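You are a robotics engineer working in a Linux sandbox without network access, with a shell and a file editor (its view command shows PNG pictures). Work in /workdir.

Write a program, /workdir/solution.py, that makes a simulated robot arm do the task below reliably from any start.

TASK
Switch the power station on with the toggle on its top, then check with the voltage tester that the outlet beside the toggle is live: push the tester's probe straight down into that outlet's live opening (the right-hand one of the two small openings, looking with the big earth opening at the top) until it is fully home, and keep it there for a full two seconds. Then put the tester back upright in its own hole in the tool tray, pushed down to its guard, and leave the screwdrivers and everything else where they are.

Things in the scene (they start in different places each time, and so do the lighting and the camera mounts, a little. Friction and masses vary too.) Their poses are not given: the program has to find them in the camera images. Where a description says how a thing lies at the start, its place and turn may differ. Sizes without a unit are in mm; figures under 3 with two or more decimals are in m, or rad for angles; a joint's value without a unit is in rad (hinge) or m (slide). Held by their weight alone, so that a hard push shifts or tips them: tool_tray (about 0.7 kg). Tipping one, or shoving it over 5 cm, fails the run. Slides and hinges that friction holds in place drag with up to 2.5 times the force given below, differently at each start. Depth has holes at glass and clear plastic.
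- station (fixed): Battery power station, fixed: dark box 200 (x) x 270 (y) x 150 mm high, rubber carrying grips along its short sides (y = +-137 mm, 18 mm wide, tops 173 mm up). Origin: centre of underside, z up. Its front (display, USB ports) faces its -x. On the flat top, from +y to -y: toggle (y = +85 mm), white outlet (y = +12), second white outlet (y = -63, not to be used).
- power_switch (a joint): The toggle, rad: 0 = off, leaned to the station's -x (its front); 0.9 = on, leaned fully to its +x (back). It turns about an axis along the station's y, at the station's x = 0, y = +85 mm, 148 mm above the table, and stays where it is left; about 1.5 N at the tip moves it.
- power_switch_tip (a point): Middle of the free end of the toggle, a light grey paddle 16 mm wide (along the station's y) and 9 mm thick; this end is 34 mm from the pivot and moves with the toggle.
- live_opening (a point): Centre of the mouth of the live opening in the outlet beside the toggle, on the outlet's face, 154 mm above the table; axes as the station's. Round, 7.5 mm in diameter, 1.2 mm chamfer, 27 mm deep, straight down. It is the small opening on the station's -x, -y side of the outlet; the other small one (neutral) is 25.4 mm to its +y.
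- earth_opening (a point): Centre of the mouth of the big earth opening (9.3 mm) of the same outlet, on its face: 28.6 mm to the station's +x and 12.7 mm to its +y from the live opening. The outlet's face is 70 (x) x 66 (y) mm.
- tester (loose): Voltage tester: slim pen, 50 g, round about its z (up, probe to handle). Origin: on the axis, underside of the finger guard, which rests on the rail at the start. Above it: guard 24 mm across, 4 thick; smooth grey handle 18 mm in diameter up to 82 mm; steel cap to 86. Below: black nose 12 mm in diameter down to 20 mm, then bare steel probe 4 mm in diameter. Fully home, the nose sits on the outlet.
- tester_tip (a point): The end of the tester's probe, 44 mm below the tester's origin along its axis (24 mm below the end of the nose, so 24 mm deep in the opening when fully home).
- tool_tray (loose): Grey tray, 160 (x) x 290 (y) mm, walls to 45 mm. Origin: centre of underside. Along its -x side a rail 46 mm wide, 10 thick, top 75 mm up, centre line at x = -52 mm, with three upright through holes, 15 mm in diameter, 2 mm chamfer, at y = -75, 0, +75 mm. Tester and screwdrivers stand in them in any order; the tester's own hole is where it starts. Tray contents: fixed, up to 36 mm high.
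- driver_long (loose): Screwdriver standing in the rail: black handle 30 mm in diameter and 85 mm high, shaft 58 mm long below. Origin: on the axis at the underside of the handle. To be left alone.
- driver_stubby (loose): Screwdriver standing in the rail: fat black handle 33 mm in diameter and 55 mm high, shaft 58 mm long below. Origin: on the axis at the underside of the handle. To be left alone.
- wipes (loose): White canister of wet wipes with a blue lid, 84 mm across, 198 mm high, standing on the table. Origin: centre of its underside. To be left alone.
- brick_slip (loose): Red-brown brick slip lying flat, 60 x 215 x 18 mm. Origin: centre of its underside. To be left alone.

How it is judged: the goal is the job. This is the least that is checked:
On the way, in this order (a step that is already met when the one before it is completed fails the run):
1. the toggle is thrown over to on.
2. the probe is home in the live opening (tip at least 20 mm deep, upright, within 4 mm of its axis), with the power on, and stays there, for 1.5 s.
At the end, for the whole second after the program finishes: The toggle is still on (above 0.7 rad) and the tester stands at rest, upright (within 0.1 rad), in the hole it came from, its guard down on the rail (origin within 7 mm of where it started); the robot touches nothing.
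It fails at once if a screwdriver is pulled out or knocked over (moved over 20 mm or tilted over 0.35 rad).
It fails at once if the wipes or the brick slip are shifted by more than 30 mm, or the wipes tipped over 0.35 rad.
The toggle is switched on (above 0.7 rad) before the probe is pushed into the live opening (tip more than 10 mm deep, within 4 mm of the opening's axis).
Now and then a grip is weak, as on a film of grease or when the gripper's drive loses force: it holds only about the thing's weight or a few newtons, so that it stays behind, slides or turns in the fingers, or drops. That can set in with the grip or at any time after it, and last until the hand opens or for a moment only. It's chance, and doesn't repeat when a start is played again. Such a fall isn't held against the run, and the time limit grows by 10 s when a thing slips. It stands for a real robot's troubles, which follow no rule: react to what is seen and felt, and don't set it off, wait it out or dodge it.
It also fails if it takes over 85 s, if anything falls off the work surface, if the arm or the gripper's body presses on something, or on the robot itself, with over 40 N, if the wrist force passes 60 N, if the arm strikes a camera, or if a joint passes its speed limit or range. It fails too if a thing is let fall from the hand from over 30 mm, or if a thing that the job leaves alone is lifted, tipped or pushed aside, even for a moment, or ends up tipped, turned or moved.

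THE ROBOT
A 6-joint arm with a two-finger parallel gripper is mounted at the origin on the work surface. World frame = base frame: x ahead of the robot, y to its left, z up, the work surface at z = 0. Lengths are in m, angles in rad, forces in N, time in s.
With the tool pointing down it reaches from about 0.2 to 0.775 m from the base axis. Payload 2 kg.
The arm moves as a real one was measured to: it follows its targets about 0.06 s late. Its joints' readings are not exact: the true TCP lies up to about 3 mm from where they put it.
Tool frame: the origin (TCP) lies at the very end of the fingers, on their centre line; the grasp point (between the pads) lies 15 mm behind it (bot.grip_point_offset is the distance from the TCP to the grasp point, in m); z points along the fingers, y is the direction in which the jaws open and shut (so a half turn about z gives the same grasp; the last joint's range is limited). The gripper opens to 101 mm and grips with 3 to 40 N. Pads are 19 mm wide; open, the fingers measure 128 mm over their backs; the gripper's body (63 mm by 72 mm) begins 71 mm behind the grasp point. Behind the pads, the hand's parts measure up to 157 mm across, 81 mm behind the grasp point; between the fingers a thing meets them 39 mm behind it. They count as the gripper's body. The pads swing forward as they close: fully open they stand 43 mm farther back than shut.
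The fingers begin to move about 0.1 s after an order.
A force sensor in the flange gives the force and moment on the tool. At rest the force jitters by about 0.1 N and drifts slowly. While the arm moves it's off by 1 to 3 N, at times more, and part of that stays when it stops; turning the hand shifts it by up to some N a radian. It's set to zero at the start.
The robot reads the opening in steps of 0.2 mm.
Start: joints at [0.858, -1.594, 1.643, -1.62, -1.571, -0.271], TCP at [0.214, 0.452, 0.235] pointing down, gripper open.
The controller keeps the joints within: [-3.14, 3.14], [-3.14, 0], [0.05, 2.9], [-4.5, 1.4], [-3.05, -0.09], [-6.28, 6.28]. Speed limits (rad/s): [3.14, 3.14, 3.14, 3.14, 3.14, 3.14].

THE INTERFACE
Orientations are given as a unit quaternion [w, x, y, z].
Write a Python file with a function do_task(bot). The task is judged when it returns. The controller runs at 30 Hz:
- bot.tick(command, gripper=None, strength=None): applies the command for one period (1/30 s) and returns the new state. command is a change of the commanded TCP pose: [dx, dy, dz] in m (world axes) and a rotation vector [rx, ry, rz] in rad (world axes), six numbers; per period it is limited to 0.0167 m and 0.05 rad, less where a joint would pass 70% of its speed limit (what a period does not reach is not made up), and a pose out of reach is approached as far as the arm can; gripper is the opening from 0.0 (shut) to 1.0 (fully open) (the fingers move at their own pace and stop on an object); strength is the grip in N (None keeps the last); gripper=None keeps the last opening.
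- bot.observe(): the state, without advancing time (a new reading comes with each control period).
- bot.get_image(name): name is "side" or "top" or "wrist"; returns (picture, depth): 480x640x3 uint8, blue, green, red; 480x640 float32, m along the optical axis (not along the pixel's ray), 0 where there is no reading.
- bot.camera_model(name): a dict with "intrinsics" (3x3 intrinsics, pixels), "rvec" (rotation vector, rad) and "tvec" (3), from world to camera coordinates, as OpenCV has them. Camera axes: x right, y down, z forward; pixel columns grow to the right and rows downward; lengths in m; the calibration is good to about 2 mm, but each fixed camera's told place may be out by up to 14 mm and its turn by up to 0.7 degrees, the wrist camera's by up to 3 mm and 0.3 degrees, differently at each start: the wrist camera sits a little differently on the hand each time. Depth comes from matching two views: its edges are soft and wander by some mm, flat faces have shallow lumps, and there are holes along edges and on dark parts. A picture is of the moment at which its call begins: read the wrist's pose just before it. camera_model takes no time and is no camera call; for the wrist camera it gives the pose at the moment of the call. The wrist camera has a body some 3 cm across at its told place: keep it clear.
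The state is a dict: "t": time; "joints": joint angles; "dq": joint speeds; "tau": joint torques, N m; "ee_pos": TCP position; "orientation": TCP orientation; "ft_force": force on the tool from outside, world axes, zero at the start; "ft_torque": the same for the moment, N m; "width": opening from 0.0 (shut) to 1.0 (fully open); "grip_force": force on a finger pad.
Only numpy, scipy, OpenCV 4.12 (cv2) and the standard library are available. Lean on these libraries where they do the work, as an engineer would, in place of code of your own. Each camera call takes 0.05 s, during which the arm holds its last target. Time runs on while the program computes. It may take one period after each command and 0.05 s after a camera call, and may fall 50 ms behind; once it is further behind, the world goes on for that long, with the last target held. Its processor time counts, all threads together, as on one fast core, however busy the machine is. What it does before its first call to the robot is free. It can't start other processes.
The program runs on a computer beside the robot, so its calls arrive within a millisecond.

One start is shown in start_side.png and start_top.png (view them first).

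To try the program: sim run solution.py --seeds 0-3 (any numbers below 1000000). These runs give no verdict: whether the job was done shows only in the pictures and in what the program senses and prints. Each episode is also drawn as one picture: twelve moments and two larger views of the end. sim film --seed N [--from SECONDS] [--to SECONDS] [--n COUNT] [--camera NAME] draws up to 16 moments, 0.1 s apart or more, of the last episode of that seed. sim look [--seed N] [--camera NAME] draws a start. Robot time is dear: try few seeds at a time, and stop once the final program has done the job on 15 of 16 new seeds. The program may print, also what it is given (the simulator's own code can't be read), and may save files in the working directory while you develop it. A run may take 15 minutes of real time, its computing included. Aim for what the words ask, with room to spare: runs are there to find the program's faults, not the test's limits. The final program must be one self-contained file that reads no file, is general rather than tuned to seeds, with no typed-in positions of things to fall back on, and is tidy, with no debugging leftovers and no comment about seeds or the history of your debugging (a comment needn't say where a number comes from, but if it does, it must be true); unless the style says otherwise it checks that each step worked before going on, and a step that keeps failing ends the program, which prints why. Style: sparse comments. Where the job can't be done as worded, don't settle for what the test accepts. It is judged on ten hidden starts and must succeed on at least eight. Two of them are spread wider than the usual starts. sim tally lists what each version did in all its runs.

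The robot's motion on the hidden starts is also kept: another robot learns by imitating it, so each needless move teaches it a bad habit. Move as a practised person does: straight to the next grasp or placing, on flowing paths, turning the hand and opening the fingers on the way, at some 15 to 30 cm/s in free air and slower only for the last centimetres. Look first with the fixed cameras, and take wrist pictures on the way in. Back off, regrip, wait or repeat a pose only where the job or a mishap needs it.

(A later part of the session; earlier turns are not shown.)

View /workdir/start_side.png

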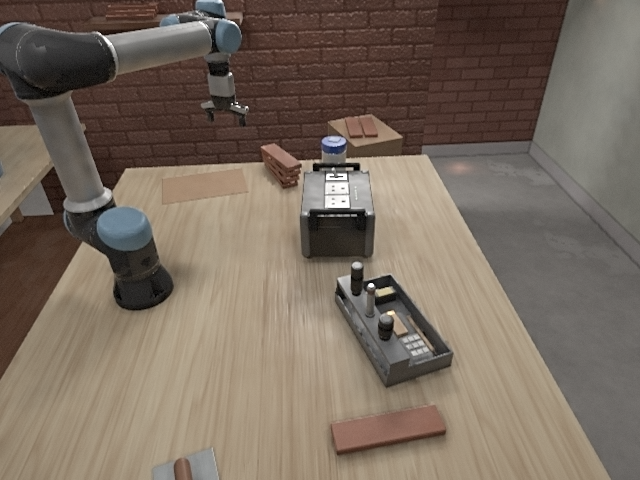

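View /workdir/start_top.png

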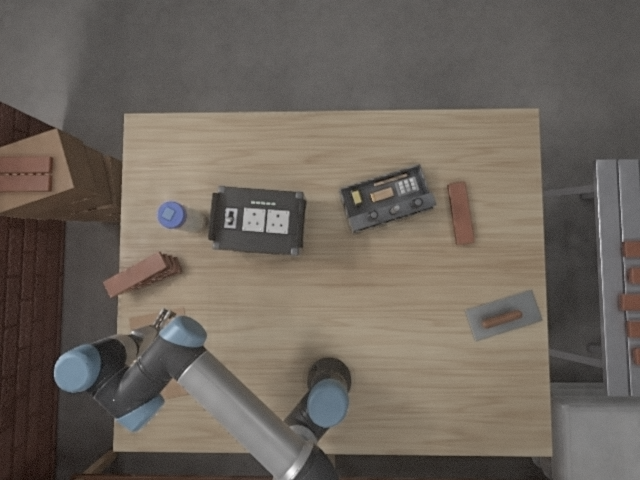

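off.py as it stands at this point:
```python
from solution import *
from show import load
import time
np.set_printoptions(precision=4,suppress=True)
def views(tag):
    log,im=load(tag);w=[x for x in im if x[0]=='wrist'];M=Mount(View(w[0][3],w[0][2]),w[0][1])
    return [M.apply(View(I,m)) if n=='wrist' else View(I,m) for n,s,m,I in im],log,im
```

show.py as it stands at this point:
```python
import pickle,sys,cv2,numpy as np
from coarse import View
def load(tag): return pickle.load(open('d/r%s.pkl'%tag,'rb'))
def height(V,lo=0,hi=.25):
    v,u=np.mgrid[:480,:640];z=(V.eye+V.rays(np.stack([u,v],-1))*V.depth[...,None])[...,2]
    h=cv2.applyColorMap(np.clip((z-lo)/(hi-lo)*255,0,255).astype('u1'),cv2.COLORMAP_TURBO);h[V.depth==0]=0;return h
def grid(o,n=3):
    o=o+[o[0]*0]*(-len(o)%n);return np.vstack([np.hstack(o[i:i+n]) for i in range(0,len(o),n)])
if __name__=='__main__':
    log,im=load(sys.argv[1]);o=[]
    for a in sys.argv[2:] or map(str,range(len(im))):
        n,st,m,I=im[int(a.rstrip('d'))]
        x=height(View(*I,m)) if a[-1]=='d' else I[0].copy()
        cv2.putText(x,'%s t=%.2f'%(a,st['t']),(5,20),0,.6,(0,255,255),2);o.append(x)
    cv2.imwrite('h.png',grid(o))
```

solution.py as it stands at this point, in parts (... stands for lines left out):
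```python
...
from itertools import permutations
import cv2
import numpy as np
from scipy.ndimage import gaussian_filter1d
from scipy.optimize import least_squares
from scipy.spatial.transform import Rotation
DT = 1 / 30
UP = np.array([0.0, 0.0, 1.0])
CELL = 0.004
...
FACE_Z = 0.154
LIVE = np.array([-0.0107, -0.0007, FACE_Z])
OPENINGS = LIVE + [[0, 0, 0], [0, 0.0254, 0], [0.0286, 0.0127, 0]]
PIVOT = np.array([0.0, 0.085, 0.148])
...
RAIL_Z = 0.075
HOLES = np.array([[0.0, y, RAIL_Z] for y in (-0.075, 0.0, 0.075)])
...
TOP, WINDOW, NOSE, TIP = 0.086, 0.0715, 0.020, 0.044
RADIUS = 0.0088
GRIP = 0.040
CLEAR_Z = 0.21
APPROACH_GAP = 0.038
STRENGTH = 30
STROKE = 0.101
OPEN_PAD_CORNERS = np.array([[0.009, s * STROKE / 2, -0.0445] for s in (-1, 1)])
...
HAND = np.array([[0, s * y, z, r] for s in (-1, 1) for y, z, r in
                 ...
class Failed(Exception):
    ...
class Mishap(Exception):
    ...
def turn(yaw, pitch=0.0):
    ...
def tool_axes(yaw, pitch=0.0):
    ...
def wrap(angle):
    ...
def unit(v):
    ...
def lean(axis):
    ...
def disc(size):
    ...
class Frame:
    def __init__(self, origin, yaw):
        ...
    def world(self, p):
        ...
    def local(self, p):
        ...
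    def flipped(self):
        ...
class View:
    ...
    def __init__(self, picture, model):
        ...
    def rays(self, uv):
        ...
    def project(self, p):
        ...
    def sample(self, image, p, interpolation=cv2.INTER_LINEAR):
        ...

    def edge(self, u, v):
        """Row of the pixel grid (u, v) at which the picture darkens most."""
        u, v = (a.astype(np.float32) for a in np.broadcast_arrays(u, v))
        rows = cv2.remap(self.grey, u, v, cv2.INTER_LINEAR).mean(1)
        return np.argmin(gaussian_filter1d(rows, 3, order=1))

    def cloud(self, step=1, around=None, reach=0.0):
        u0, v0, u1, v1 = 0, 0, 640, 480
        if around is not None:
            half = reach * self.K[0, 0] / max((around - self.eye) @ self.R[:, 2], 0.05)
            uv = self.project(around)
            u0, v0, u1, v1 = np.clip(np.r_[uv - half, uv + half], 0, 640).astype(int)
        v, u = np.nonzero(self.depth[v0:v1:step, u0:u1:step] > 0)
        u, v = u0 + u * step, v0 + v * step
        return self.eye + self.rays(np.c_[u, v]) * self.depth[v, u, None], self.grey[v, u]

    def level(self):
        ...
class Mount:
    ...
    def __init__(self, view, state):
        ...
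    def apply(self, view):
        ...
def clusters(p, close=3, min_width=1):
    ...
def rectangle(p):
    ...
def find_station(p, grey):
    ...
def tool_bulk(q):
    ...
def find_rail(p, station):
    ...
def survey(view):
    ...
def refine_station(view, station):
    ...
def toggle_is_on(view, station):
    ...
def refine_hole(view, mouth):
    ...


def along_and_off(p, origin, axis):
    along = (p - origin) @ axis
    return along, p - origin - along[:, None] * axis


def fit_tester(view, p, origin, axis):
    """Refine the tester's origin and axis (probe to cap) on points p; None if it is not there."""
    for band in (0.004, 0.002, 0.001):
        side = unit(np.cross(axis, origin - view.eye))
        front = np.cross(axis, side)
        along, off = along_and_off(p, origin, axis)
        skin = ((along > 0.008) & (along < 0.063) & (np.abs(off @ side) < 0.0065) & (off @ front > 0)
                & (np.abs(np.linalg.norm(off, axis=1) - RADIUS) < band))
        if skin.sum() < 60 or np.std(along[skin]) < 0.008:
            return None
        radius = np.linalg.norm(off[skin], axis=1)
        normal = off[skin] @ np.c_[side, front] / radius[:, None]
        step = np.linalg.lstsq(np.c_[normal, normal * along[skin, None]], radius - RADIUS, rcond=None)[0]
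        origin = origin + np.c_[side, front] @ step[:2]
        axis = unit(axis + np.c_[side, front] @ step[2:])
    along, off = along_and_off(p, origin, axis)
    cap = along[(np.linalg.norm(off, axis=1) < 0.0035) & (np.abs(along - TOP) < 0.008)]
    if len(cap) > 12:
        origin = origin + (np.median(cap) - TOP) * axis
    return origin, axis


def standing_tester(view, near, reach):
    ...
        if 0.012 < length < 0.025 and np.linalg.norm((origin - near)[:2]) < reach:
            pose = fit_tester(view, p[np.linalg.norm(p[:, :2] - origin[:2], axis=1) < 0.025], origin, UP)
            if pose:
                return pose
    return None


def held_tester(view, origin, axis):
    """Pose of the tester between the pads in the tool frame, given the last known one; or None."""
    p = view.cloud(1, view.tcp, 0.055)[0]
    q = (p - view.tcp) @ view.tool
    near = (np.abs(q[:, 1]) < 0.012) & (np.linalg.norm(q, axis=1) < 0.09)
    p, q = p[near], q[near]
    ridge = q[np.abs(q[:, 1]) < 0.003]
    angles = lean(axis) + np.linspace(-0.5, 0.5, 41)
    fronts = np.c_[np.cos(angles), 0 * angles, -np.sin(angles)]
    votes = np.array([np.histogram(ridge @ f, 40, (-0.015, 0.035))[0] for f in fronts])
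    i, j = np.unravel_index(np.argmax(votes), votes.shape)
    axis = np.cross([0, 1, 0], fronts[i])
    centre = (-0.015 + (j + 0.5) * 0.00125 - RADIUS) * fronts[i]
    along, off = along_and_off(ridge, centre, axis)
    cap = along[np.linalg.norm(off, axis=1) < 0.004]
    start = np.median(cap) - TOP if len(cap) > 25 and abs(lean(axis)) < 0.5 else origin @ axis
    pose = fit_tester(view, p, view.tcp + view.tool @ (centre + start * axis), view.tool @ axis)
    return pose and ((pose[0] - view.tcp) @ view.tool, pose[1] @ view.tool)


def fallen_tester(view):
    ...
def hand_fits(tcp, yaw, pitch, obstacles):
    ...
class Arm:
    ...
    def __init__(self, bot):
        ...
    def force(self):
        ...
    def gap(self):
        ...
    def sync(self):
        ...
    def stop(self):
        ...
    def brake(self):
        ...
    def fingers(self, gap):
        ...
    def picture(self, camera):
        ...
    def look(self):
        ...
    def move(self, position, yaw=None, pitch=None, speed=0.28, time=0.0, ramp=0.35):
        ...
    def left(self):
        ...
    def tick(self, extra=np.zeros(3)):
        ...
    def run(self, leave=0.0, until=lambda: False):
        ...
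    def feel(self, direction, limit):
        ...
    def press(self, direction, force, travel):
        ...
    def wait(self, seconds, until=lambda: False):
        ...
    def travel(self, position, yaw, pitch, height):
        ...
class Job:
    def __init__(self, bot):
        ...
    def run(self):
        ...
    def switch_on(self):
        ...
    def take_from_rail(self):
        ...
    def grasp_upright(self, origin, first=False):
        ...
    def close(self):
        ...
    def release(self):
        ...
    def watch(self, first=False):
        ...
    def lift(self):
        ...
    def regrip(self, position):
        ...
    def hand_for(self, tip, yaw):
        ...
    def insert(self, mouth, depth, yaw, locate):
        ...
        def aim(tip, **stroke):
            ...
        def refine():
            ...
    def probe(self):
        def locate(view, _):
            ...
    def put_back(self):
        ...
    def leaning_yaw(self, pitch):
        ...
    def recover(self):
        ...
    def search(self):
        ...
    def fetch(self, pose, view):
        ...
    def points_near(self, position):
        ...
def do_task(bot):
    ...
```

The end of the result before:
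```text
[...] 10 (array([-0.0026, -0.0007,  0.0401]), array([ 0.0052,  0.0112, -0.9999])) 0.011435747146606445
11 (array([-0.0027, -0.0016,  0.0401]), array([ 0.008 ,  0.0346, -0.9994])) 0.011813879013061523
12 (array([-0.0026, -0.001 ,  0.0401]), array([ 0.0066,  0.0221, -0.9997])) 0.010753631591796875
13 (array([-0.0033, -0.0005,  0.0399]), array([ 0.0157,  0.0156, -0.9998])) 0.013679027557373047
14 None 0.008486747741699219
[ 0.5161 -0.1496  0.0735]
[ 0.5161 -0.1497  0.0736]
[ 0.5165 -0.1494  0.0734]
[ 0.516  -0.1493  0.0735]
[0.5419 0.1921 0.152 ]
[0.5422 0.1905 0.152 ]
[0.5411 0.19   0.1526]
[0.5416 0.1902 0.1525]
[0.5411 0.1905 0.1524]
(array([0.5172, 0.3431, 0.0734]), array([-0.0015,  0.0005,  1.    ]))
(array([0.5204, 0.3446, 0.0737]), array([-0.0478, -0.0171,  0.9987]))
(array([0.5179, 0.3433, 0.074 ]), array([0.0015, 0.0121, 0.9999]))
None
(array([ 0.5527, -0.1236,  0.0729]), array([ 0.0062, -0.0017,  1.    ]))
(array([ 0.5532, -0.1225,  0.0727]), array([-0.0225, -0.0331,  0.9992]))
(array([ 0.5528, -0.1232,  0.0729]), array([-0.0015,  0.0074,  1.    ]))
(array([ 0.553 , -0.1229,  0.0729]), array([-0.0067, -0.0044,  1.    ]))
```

```bash
cd /workdir; python3 - <<'E'
from off import *
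from show import height,grid
V,log,im=views('17352');o=[]
W,_,_=views('82510')
for view,near in ((V[4],np.array([.5176,-.1497,.075])),(W[-1],np.array([.5176,.343,.075]))):
    p = view.cloud(1, near + TOP / 2 * UP, .1)[0]
    q = p - near
    tops = p[(np.hypot(q[:, 0], q[:, 1]) < .17) & (np.abs(q[:, 2] - TOP) < 0.009)]
    for c in clusters(tops): print(len(c),rectangle(c)[0].origin,rectangle(c)[1:])
    b=view.bgr.copy();uv=view.project(tops).round().astype(int);b[uv[:,1],uv[:,0]]=(0,0,255)
    o+=[b,height(view)]
cv2.imwrite('h.png',grid(o,2))
E
```

View /workdir/h.png

```text
595 [ 0.5113 -0.1478  0.    ] (0.015769777819514275, 0.02805798128247261)
39 [0.4873 0.3037 0.    ] (0.0207375418394804, 0.022000962868332863)
818 [0.5119 0.3571 0.    ] (0.017544856294989586, 0.04810985550284386)
1980 [0.5376 0.4112 0.    ] (0.02204865776002407, 0.02982056885957718)
```

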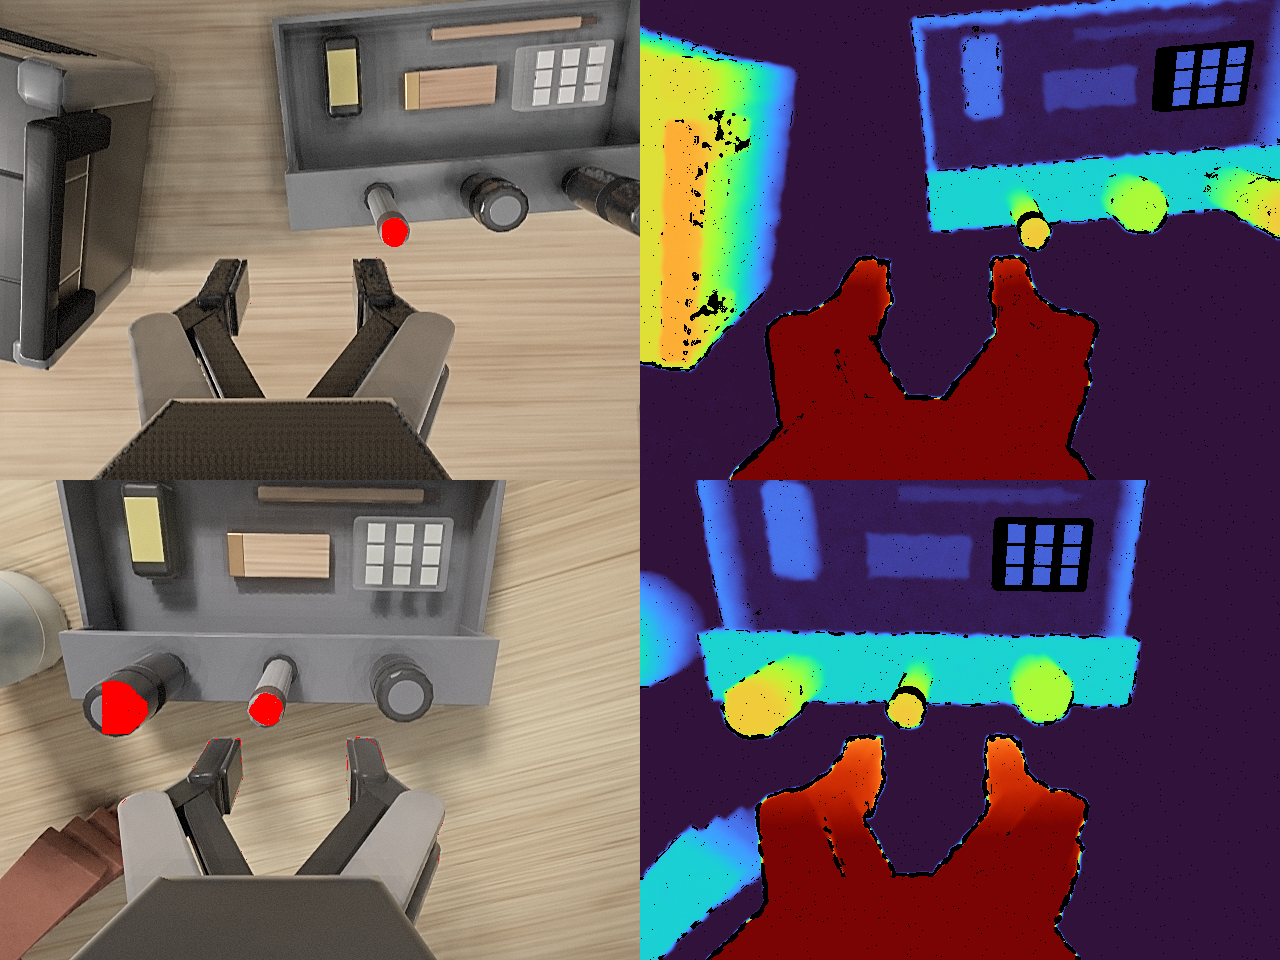

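```bash
cd /workdir; python3 - <<'E'
s=open('solution.py').read()
a=s.index("def fit_tester");b=s.index("def held_tester")
s=s[:a]+'''def fit_tester(view, p, origin, axis, across=None, tilt=True):
    """Refine the tester's origin and axis (probe to cap) on points p; None if it is not there.

    It may not move along the direction `across`, and may turn only if `tilt`.
    """
    for band in (0.004, 0.002, 0.001):
        side = unit(np.cross(axis, origin - view.eye)) if across is None else across
        front = np.cross(axis, side)
        along, off = along_and_off(p, origin, axis)
        skin = ((along > 0.008) & (along < 0.063) & (np.abs(off @ side) < 0.0065) & (off @ front > 0)
                & (np.abs(np.linalg.norm(off, axis=1) - RADIUS) < band))
        if skin.sum() < 60 or np.std(along[skin]) < 0.008:
            return None
        radius = np.linalg.norm(off[skin], axis=1)
        free = np.c_[side, front] if across is None else front[:, None]
        normal = off[skin] @ free / radius[:, None]
        slopes = np.c_[normal, normal * along[skin, None] * tilt]
        shift, swing = np.split(np.linalg.lstsq(slopes, radius - RADIUS, rcond=None)[0], 2)
        origin, axis = origin + free @ shift, unit(axis + free @ swing)
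    along, off = along_and_off(p, origin, axis)
    cap = along[(np.linalg.norm(off, axis=1) < 0.0035) & (np.abs(along - TOP) < 0.008)]
    if len(cap) > 12:
        origin = origin + (np.median(cap) - TOP) * axis
    return origin, axis


def standing_tester(view, near, reach):
    """Pose of the slim upright thing whose origin is within `reach` of `near`, or None."""
    level = (np.abs(view.heights() - near[2] - TOP) < 0.009) & (view.depth > 0)
    count, labels, stats, _ = cv2.connectedComponentsWithStats(
        cv2.morphologyEx(level.astype(np.uint8), cv2.MORPH_OPEN, disc(5)))
    for i in range(1, count):
        u0, v0, width, height, area = stats[i]
        if not 150 < area < 4000 or min(u0, v0, 640 - u0 - width, 480 - v0 - height) < 4:
            continue
        top = view.points(*np.nonzero(labels == i)[::-1])
        frame, slim, length = rectangle(top)
        origin = frame.origin + (np.percentile(top[:, 2], 85) - TOP) * UP
        if 0.011 < slim and length < 0.024 and np.linalg.norm((origin - near)[:2]) < reach:
            p = view.cloud(1, origin + TOP / 2 * UP, 0.045)[0]
            pose = fit_tester(view, p, origin, UP)
            if pose:
                return pose[1][2] > np.cos(0.07) and fit_tester(view, p, origin, UP, tilt=False) or pose
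    return None


'''+s[b:]
s=s.replace('''        u, v = u0 + u * step, v0 + v * step
        return self.eye + self.rays(np.c_[u, v]) * self.depth[v, u, None], self.grey[v, u]
''','''        u, v = u0 + u * step, v0 + v * step
        return self.points(u, v), self.grey[v, u]
''').replace('''    def cloud(self''','''    def points(self, u, v):
        return self.eye + self.rays(np.c_[u, v]) * self.depth[v, u, None]

    def heights(self):
        x, y = ((np.arange(n) - c) / self.K[0, 0] for n, c in zip((640, 480), self.K[:2, 2]))
        return self.eye[2] + self.depth * (self.R[2, 0] * x + self.R[2, 1] * y[:, None] + self.R[2, 2])

    def cloud(self''').replace("(centre + start * axis), view.tool @ axis)","(centre + start * axis), view.tool @ axis,\n                      across=view.tool[:, 1])")
open('solution.py','w').write(s)
E
python3 - <<'E'
from off import *
V,log,im=views('17352')
h=np.array([.5176,-.1497,.075])
for i in (4,5,6):
    t=time.time();print(standing_tester(V[i],h,.035),standing_tester(V[i],h+[0,-.075,0],.17),time.time()-t)
for i in range(7,15):
    t=time.time();print(i,held_tester(V[i],np.array([0,0,.04]),-UP),time.time()-t)
for t in ('82510','62575'):
    V,log,im=views(t);_,st,r,k=survey(V[0])
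    for v in V[7:]: print(standing_tester(v,r.world(HOLES[k]),.035))
E
```

```text
(array([ 0.5159, -0.1492,  0.0736]), array([0., 0., 1.])) (array([ 0.5159, -0.1492,  0.0736]), array([0., 0., 1.])) 0.032776832580566406
(array([ 0.515 , -0.1492,  0.0737]), array([0., 0., 1.])) (array([ 0.515 , -0.1492,  0.0737]), array([0., 0., 1.])) 0.03291797637939453
(array([ 0.5151, -0.1491,  0.0737]), array([0., 0., 1.])) (array([ 0.5151, -0.1491,  0.0737]), array([0., 0., 1.])) 0.05208110809326172
7 (array([-0.0023, -0.    ,  0.0401]), array([ 0.0008, -0.    , -1.    ])) 0.013334035873413086
8 (array([-0.0026, -0.    ,  0.0402]), array([ 0.0023,  0.    , -1.    ])) 0.012451887130737305
9 (array([-0.0023, -0.    ,  0.04  ]), array([-0.0007, -0.    , -1.    ])) 0.012097835540771484
10 (array([-0.0026, -0.    ,  0.0401]), array([ 0.0057,  0.    , -1.    ])) 0.01164102554321289
11 (array([-0.0028, -0.    ,  0.0401]), array([ 0.0097, -0.    , -1.    ])) 0.012067794799804688
12 (array([-0.0026,  0.    ,  0.0401]), array([ 0.0077, -0.    , -1.    ])) 0.01244044303894043
13 (array([-0.0033,  0.    ,  0.04  ]), array([ 0.0164, -0.    , -0.9999])) 0.012838363647460938
14 None 0.009570598602294922
(array([0.5171, 0.3431, 0.0734]), array([0., 0., 1.]))
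(array([0.5183, 0.3437, 0.0735]), array([0., 0., 1.]))
(array([0.5179, 0.3437, 0.074 ]), array([0., 0., 1.]))
(array([0.5183, 0.3441, 0.0738]), array([0., 0., 1.]))
(array([ 0.5529, -0.1237,  0.0728]), array([0., 0., 1.]))
(array([ 0.5524, -0.1237,  0.0728]), array([0., 0., 1.]))
(array([ 0.5527, -0.123 ,  0.0729]), array([0., 0., 1.]))
(array([ 0.5527, -0.1231,  0.0729]), array([0., 0., 1.]))
```

```bash
cd /workdir; cat >> rec.py <<'E'
np.set_printoptions(precision=1,suppress=True)
def _trace(cls,name,f):
    g=getattr(cls,name)
    def w(self,*a,**k):
        r=g(self,*a,**k); print('   %.2f %s %s'%(self.arm.state['t'],name,f(self,r))); return r
    setattr(cls,name,w)
_trace(Job,'watch',lambda s,r:'%s lean %.3f gf %.0f z %.1f'%(s.grip[0]*1e3,lean(s.grip[1]),s.arm.state['grip_force'],s.arm.pose[2]*1e3))
_trace(Job,'switch_on',lambda s,r:s.arm.mount.error*1e3)
_trace(Job,'insert',lambda s,r:s.arm.force-s.arm.idle_force)
_trace(Job,'put_back',lambda s,r:'DONE')
_trace(Job,'search',lambda s,r:(r[0][0]*1e3,r[0][1]*10))
E
cat solution.py rec.py > dev.py; sim run dev.py --seeds 0-3
```

```text
seed 0: ran (19.15 s)
  peaks (forces smoothed over 0.04 s; joint_speed as a share of its limit): {'wrist_N': 11.28, 'joint_speed': 0.25}
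  printed:
    tag 17352
       3.72 switch_on [ 1.  -1.6  1.3]
       6.93 watch [-0.3  0.  40.4] lean -0.004 gf 26 z 128.7
       8.78 watch [-0.5 -0.  40.3] lean -0.008 gf 26 z 294.4
       9.23 watch [-0.3 -0.  40.4] lean -0.003 gf 26 z 252.9
       10.65 watch [-0.5 -0.  40.2] lean -0.008 gf 27 z 212.3
       10.65 insert [-0.2 -0.3  5.2]
       13.17 watch [ 0.2 -0.  40.4] lean 0.010 gf 26 z 227.3
       14.48 watch [ 0.   0.  40.4] lean 0.005 gf 26 z 294.4
       15.40 watch [ 0.   0.  40.3] lean 0.002 gf 26 z 172.9
       16.98 watch [-0.3  0.  40.4] lean -0.006 gf 27 z 113.5
       16.98 insert [-0.4  0.6  5.6]
       17.80 put_back DONE
seed 1: ran (32.17 s)
  peaks (forces smoothed over 0.04 s; joint_speed as a share of its limit): {'wrist_N': 23.09, 'joint_speed': 0.29}
  printed:
    tag 82510
       4.25 switch_on [0.7 1.4 0.4]
       7.67 watch [-0.8 -0.  40.1] lean -0.013 gf 26 z 128.5
       10.25 watch [-0.5 -0.  40.1] lean -0.006 gf 26 z 294.1
       10.70 watch [-1.  0. 40.] lean -0.020 gf 26 z 252.6
       12.12 watch [-0.9  0.  40. ] lean -0.015 gf 27 z 212.4
       12.12 insert [-1.7 -0.2  6. ]
       14.63 watch [-0.4  0.  40. ] lean -0.005 gf 26 z 227.4
       16.72 watch [-0.6 -0.  40. ] lean -0.010 gf 26 z 294.0
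       17.63 watch [-0.7 -0.  40.1] lean -0.010 gf 26 z 172.8
       18.85 watch [-0.8  0.  40.1] lean -0.011 gf 27 z 132.8
    The tester stopped 20 mm short: trying again
       19.90 watch [-0.3 -0.  40.2] lean -0.003 gf 26 z 171.3
       21.12 watch [-0.3 -0.  40.1] lean -0.002 gf 27 z 133.0
    The tester stopped 20 mm short: trying again
       22.17 watch [-0.1 -0.  40.2] lean 0.001 gf 26 z 171.3
       23.35 watch [-0.8 -0.  40.1] lean -0.012 gf 27 z 133.1
    The tester stopped 20 mm short: trying again
       24.40 watch [-0.9  0.  40.1] lean -0.017 gf 26 z 171.3
       25.65 watch [-0.8  0.  40. ] lean -0.014 gf 27 z 132.9
    The tester stopped 20 mm short: trying again
       26.70 watch [-0.4  0.  40.2] lean -0.002 gf 26 z 171.2
       27.95 watch [-0.9  0.  40. ] lean -0.016 gf 27 z 132.9
    The tester stopped 20 mm short: trying again
       29.00 watch [-0.6 -0.  40.1] lean -0.009 gf 26 z 171.2
       30.22 watch [-0.6 -0.  40.1] lean -0.011 gf 27 z 133.1
    The tester stopped 20 mm short: trying again
    Giving up: the tester will not go into the hole
seed 2: ran (18.28 s)
  peaks (forces smoothed over 0.04 s; joint_speed as a share of its limit): {'wrist_N': 11.37, 'joint_speed': 0.22}
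  printed:
    tag 62575
       3.38 switch_on [ 1.9 -1.  -0.4]
       6.53 watch [ 0. -0. 40.] lean 0.008 gf 26 z 128.0
       8.28 watch [-0.4 -0.  39.9] lean -0.001 gf 26 z 294.0
       8.73 watch [-0.2  0.  40. ] lean 0.004 gf 26 z 251.1
       10.05 watch [-0.6 -0.  39.8] lean -0.005 gf 27 z 211.7
       10.05 insert [-1.1 -0.6  5.8]
       12.57 watch [ 0.2 -0.  39.9] lean 0.012 gf 26 z 226.7
       13.82 watch [ 0.   0.  39.9] lean 0.009 gf 26 z 293.9
       14.73 watch [-0.2 -0.  40. ] lean 0.003 gf 26 z 172.1
       16.12 watch [-0.3 -0.  40. ] lean 0.003 gf 26 z 112.8
       16.12 insert [-1.1  0.6  5.6]
       16.93 put_back DONE
seed 3: ran (20.73 s)
  peaks (forces smoothed over 0.04 s; joint_speed as a share of its limit): {'wrist_N': 12.25, 'joint_speed': 0.29}
  printed:
    tag 55697
       4.32 switch_on [-0.7 -0.7  1.2]
       7.68 watch [-0.1  0.  40.3] lean -0.000 gf 26 z 129.3
       9.90 watch [ 0.3  0.  40.4] lean 0.012 gf 26 z 294.3
       10.35 watch [-0.6 -0.  40.3] lean -0.010 gf 26 z 253.3
       11.77 watch [-0.4  0.  40.4] lean -0.004 gf 27 z 212.6
       11.77 insert [-0.7  0.7  5.5]
       14.28 watch [-0.6  0.  40.4] lean -0.008 gf 26 z 227.6
       16.00 watch [-0.2 -0.  40.4] lean 0.002 gf 26 z 294.4
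       16.92 watch [-0.  -0.  40.4] lean 0.007 gf 26 z 174.0
       18.57 watch [-0.6 -0.  40.3] lean -0.009 gf 27 z 114.3
       18.57 insert [-1.1 -0.9  5.1]
       19.38 put_back DONE
seed 0 drawn, picture: /workdir/pics/film_16_0.png
seed 1 drawn, picture: /workdir/pics/film_16_1.png
seed 2 drawn, picture: /workdir/pics/film_16_2.png
seed 3 drawn, picture: /workdir/pics/film_16_3.png
4 run
```

```bash
cd /workdir; python3 - <<'E'
from off import *
from show import height,grid
for t in ('17352','62575','55697','82510'):
    V,log,im=views(t);_,st,r,k=survey(V[1]);o=[]
    h=standing_tester(V[4],r.world(HOLES[k]),.05)[0];h=standing_tester(V[5],h,.05)[0];print(t,h)
    for i in range(11,len(V)): x=refine_hole(V[i],h);print(i,im[i][1]['t'],x is not None and (x-h)*1e3,(V[i].tcp-h)*1e3)
for s,c,g in log:
    if 18.3<s['t']<19 or 23<s['t']<23.4: print(round(s['t'],2),(s['ee_pos']-h)*1e3,s['ft_force'].round(1))
z=lambda I:cv2.resize(I[150:285,210:390],(640,480),interpolation=cv2.INTER_CUBIC)
o=[z(V[i].bgr) for i in (6,11,12,13,15,17)]+[z(height(V[i],.05,.1)) for i in (11,12,13)]
cv2.imwrite('h.png',grid(o))
E
```

View /workdir/h.png

```text
17352 [ 0.5154 -0.1486  0.0737]
11 14.4833 [ 0.8553  0.9905 -0.4802] [  3.4842  50.7822 220.6551]
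12 15.4 [ 1.393  -0.7482 -0.2351] [  0.2971   1.1104 102.6274]
13 16.9833 False [ 1.5171 -0.8286 40.0921]
14 17.8 False [  1.6939  -0.918  114.4189]
62575 [ 0.5531 -0.1234  0.073 ]
11 13.8167 False [ -7.1139  49.9415 220.943 ]
12 14.7333 [ 1.134  -0.3765 -0.419 ] [ -0.6552   0.2588 102.5681]
13 16.1167 False [ 1.2197 -0.3644 40.1123]
14 16.9333 False [  1.544   -0.5222 114.5259]
Traceback (most recent call last):
  File "<stdin>", line 5, in <module>
TypeError: 'NoneType' object is not subscriptable
```

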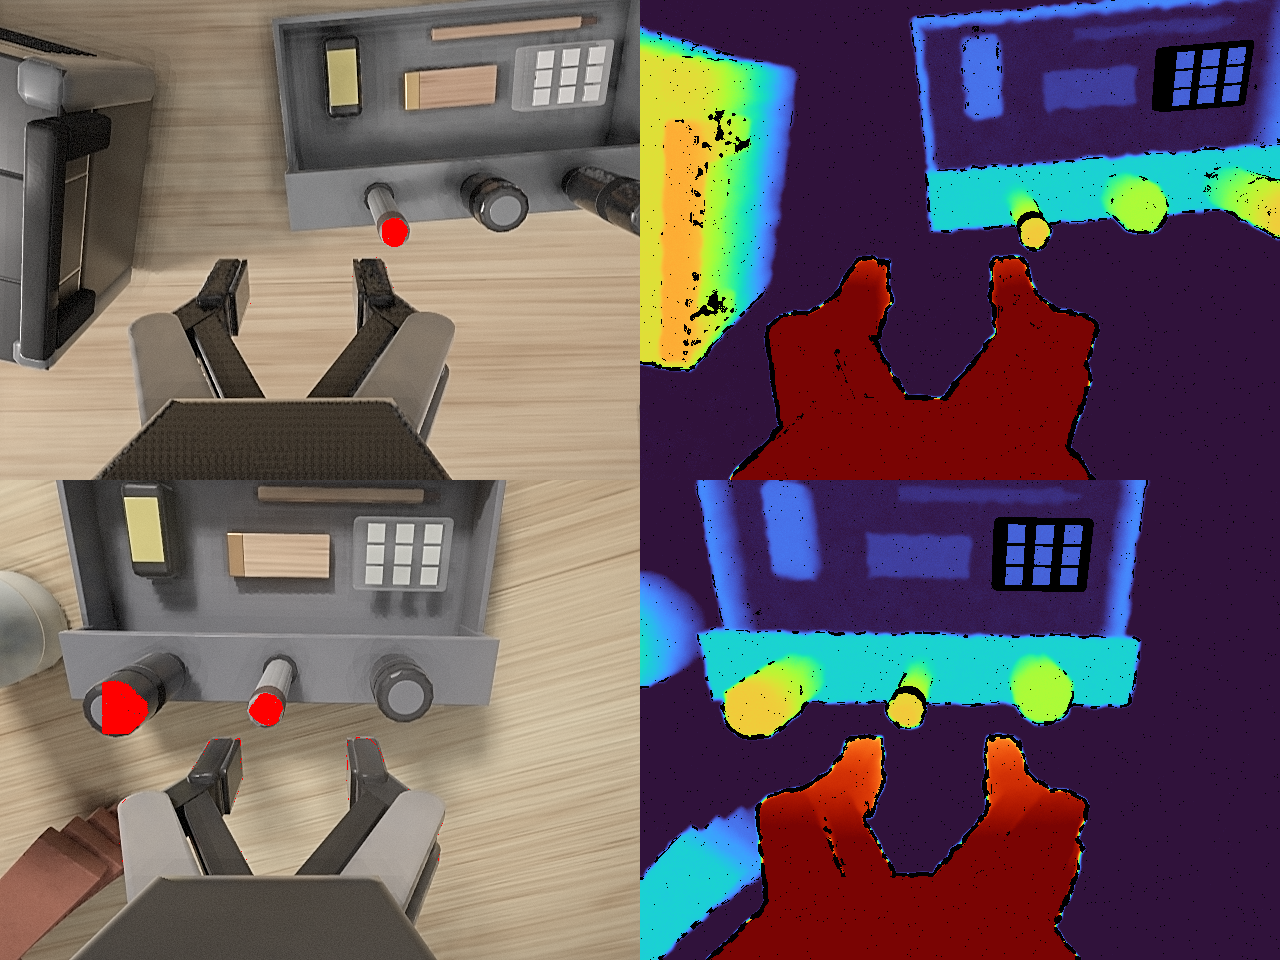

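```bash
cd /workdir; rm h.png; python3 - <<'E'
from off import *
from show import height,grid
for t in ('55697','82510'):
    V,log,im=views(t);_,st,r,k=survey(V[1]);o=[]
    print([round(x[1]['t'],2) for x in im])
    for i in range(3,8):
        x=standing_tester(V[i],r.world(HOLES[k]),.05);print(i,x)
        if x and i<7:h=x[0]
    for i in range(11,len(V)): x=refine_hole(V[i],h);print(i,im[i][1]['t'],x is not None and (x-h)*1e3,(V[i].tcp-h)*1e3)
for s,c,g in log:
    if 18.3<s['t']<19 or 23<s['t']<23.4: print(round(s['t'],2),(s['ee_pos']-h)*1e3,s['ft_force'].round(1))
z=lambda I:cv2.resize(I[150:285,210:390],(640,480),interpolation=cv2.INTER_CUBIC)
o=[z(V[i].bgr) for i in (6,11,12,13,15,17)]+[z(height(V[i],.05,.1)) for i in (11,12,13)]
cv2.imwrite('h.png',grid(o))
E
```

View /workdir/h.png

```text
[0.0, 0.05, 2.37, 4.32, 5.73, 6.08, 6.57, 7.68, 9.9, 10.35, 11.77, 14.28, 16.0, 16.92, 18.57, 19.38]
3 None
4 None
5 (array([0.3865, 0.2296, 0.0742]), array([0., 0., 1.]))
6 (array([0.3869, 0.2296, 0.0743]), array([0., 0., 1.]))
7 None
11 14.2833 False [ 111.7987 -435.0107  148.0001]
12 16.0 False [ 13.5408 -49.2734 220.1089]
13 16.9167 [ 1.9777 -0.661  -0.2283] [ -0.1143  -0.0936 103.2222]
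14 18.5667 False [ 1.7532 -0.5248 40.1741]
15 19.3833 False [  2.1218  -0.4645 114.5672]
[0.0, 0.05, 2.4, 4.25, 6.07, 6.58, 7.67, 10.25, 10.7, 12.12, 14.63, 16.72, 17.63, 18.85, 19.9, 21.12, 22.17, 23.35, 24.4, 25.65, 26.7, 27.95, 29.0, 30.22]
3 None
4 (array([0.5183, 0.3437, 0.0733]), array([0., 0., 1.]))
5 (array([0.5187, 0.3436, 0.0735]), array([0., 0., 1.]))
6 None
7 None
11 16.7167 False [  0.5633 -50.9485 220.5435]
12 17.6333 [ 1.6048 -1.2348 -0.0111] [  0.7075  -0.4146 102.682 ]
13 18.85 False [ 2.9137 -1.5191 59.854 ]
14 19.9 [ 2.8596 -1.2868 -0.0172] [ 2.8025 -1.6149 97.2545]
15 21.1167 False [ 3.4684 -1.3892 59.9589]
16 22.1667 [ 2.763  -1.3977 -0.0575] [ 3.2327 -1.419  97.2235]
17 23.35 False [ 5.0711 -1.3555 60.0375]
18 24.4 [ 3.2553 -1.3305 -0.0658] [ 4.2582 -1.7247 97.2017]
19 25.65 False [ 2.9518 -1.8267 59.9222]
20 26.7 [ 2.8476 -1.8429 -0.0874] [ 4.2305 -1.8323 97.1095]
21 27.95 False [ 3.5271  0.1773 59.904 ]
22 29.0 [ 3.0293 -1.4677 -0.0152] [ 4.2533 -1.8139 97.078 ]
23 30.2167 False [ 4.2273 -3.7057 60.0569]
18.32 [ 2.6366 -1.6384 60.772 ] [-9.5  0.8 -0.2]
18.35 [ 2.7103 -1.6268 59.5503] [-10.8   0.5  13.6]
18.38 [ 3.1681 -1.4553 59.2342] [-13.   -0.4  21. ]
18.42 [ 3.3144 -1.4381 59.1285] [-13.3  -0.6  18.7]
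18.45 [ 3.237  -1.4462 59.16  ] [-13.   -0.1  14.9]
18.48 [ 3.129  -1.4546 59.2706] [-12.4  -0.1  12.2]
18.52 [ 3.0873 -1.447  59.4285] [-12.    0.   10.8]
18.55 [ 3.0606 -1.502  59.5229] [-12.   -0.   10.2]
18.58 [ 3.0492 -1.4893 59.616 ] [-11.7  -0.1   9.4]
18.62 [ 3.0378 -1.5292 59.6578] [-11.4   0.2   8.5]
18.65 [ 2.9433 -1.5175 59.652 ] [-11.4   0.2   8. ]
18.68 [ 2.9409 -1.5071 59.7468] [-11.2   0.2   7.6]
18.72 [ 2.9632 -1.5177 59.7946] [-11.1   0.2   7.1]
18.75 [ 2.948  -1.5221 59.7882] [-11.    0.1   6.8]
18.78 [ 2.9323 -1.5202 59.8168] [-11.2   0.3   6.4]
18.82 [ 2.9394 -1.541  59.8827] [-11.    0.2   6. ]
18.85 [ 2.8816 -1.5481 59.8125] [-10.6   0.4   5.9]
18.93 [ 2.9234 -1.5556 59.8938] [-10.8   0.2   5.9]
18.97 [ 2.8801 -1.5159 59.8822] [-10.7   0.2   5.5]
23.02 [ 5.4294 -1.2729 59.6654] [-12.7  -0.3  15.1]
23.05 [ 5.3554 -1.3381 59.7641] [-12.5   0.1  12.2]
23.08 [ 5.2535 -1.3361 59.824 ] [-11.9   0.4  10.6]
23.12 [ 5.1879 -1.319  59.8751] [-11.7   0.2   9.5]
23.15 [ 5.1495 -1.3257 59.9333] [-11.8   0.4   8.8]
23.18 [ 5.1541 -1.3489 59.9818] [-11.5   0.4   7.9]
23.22 [ 5.116  -1.3292 60.0029] [-10.9   0.4   7.2]
23.25 [ 5.1064 -1.3614 59.9828] [-11.1   0.5   6.9]
23.28 [ 5.095  -1.3742 60.0147] [-11.1   0.9   6.6]
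23.32 [ 5.0879 -1.347  60.0583] [-10.9   0.6   6. ]
23.35 [ 5.0876 -1.3763 60.0892] [-10.8   0.7   5.9]
```

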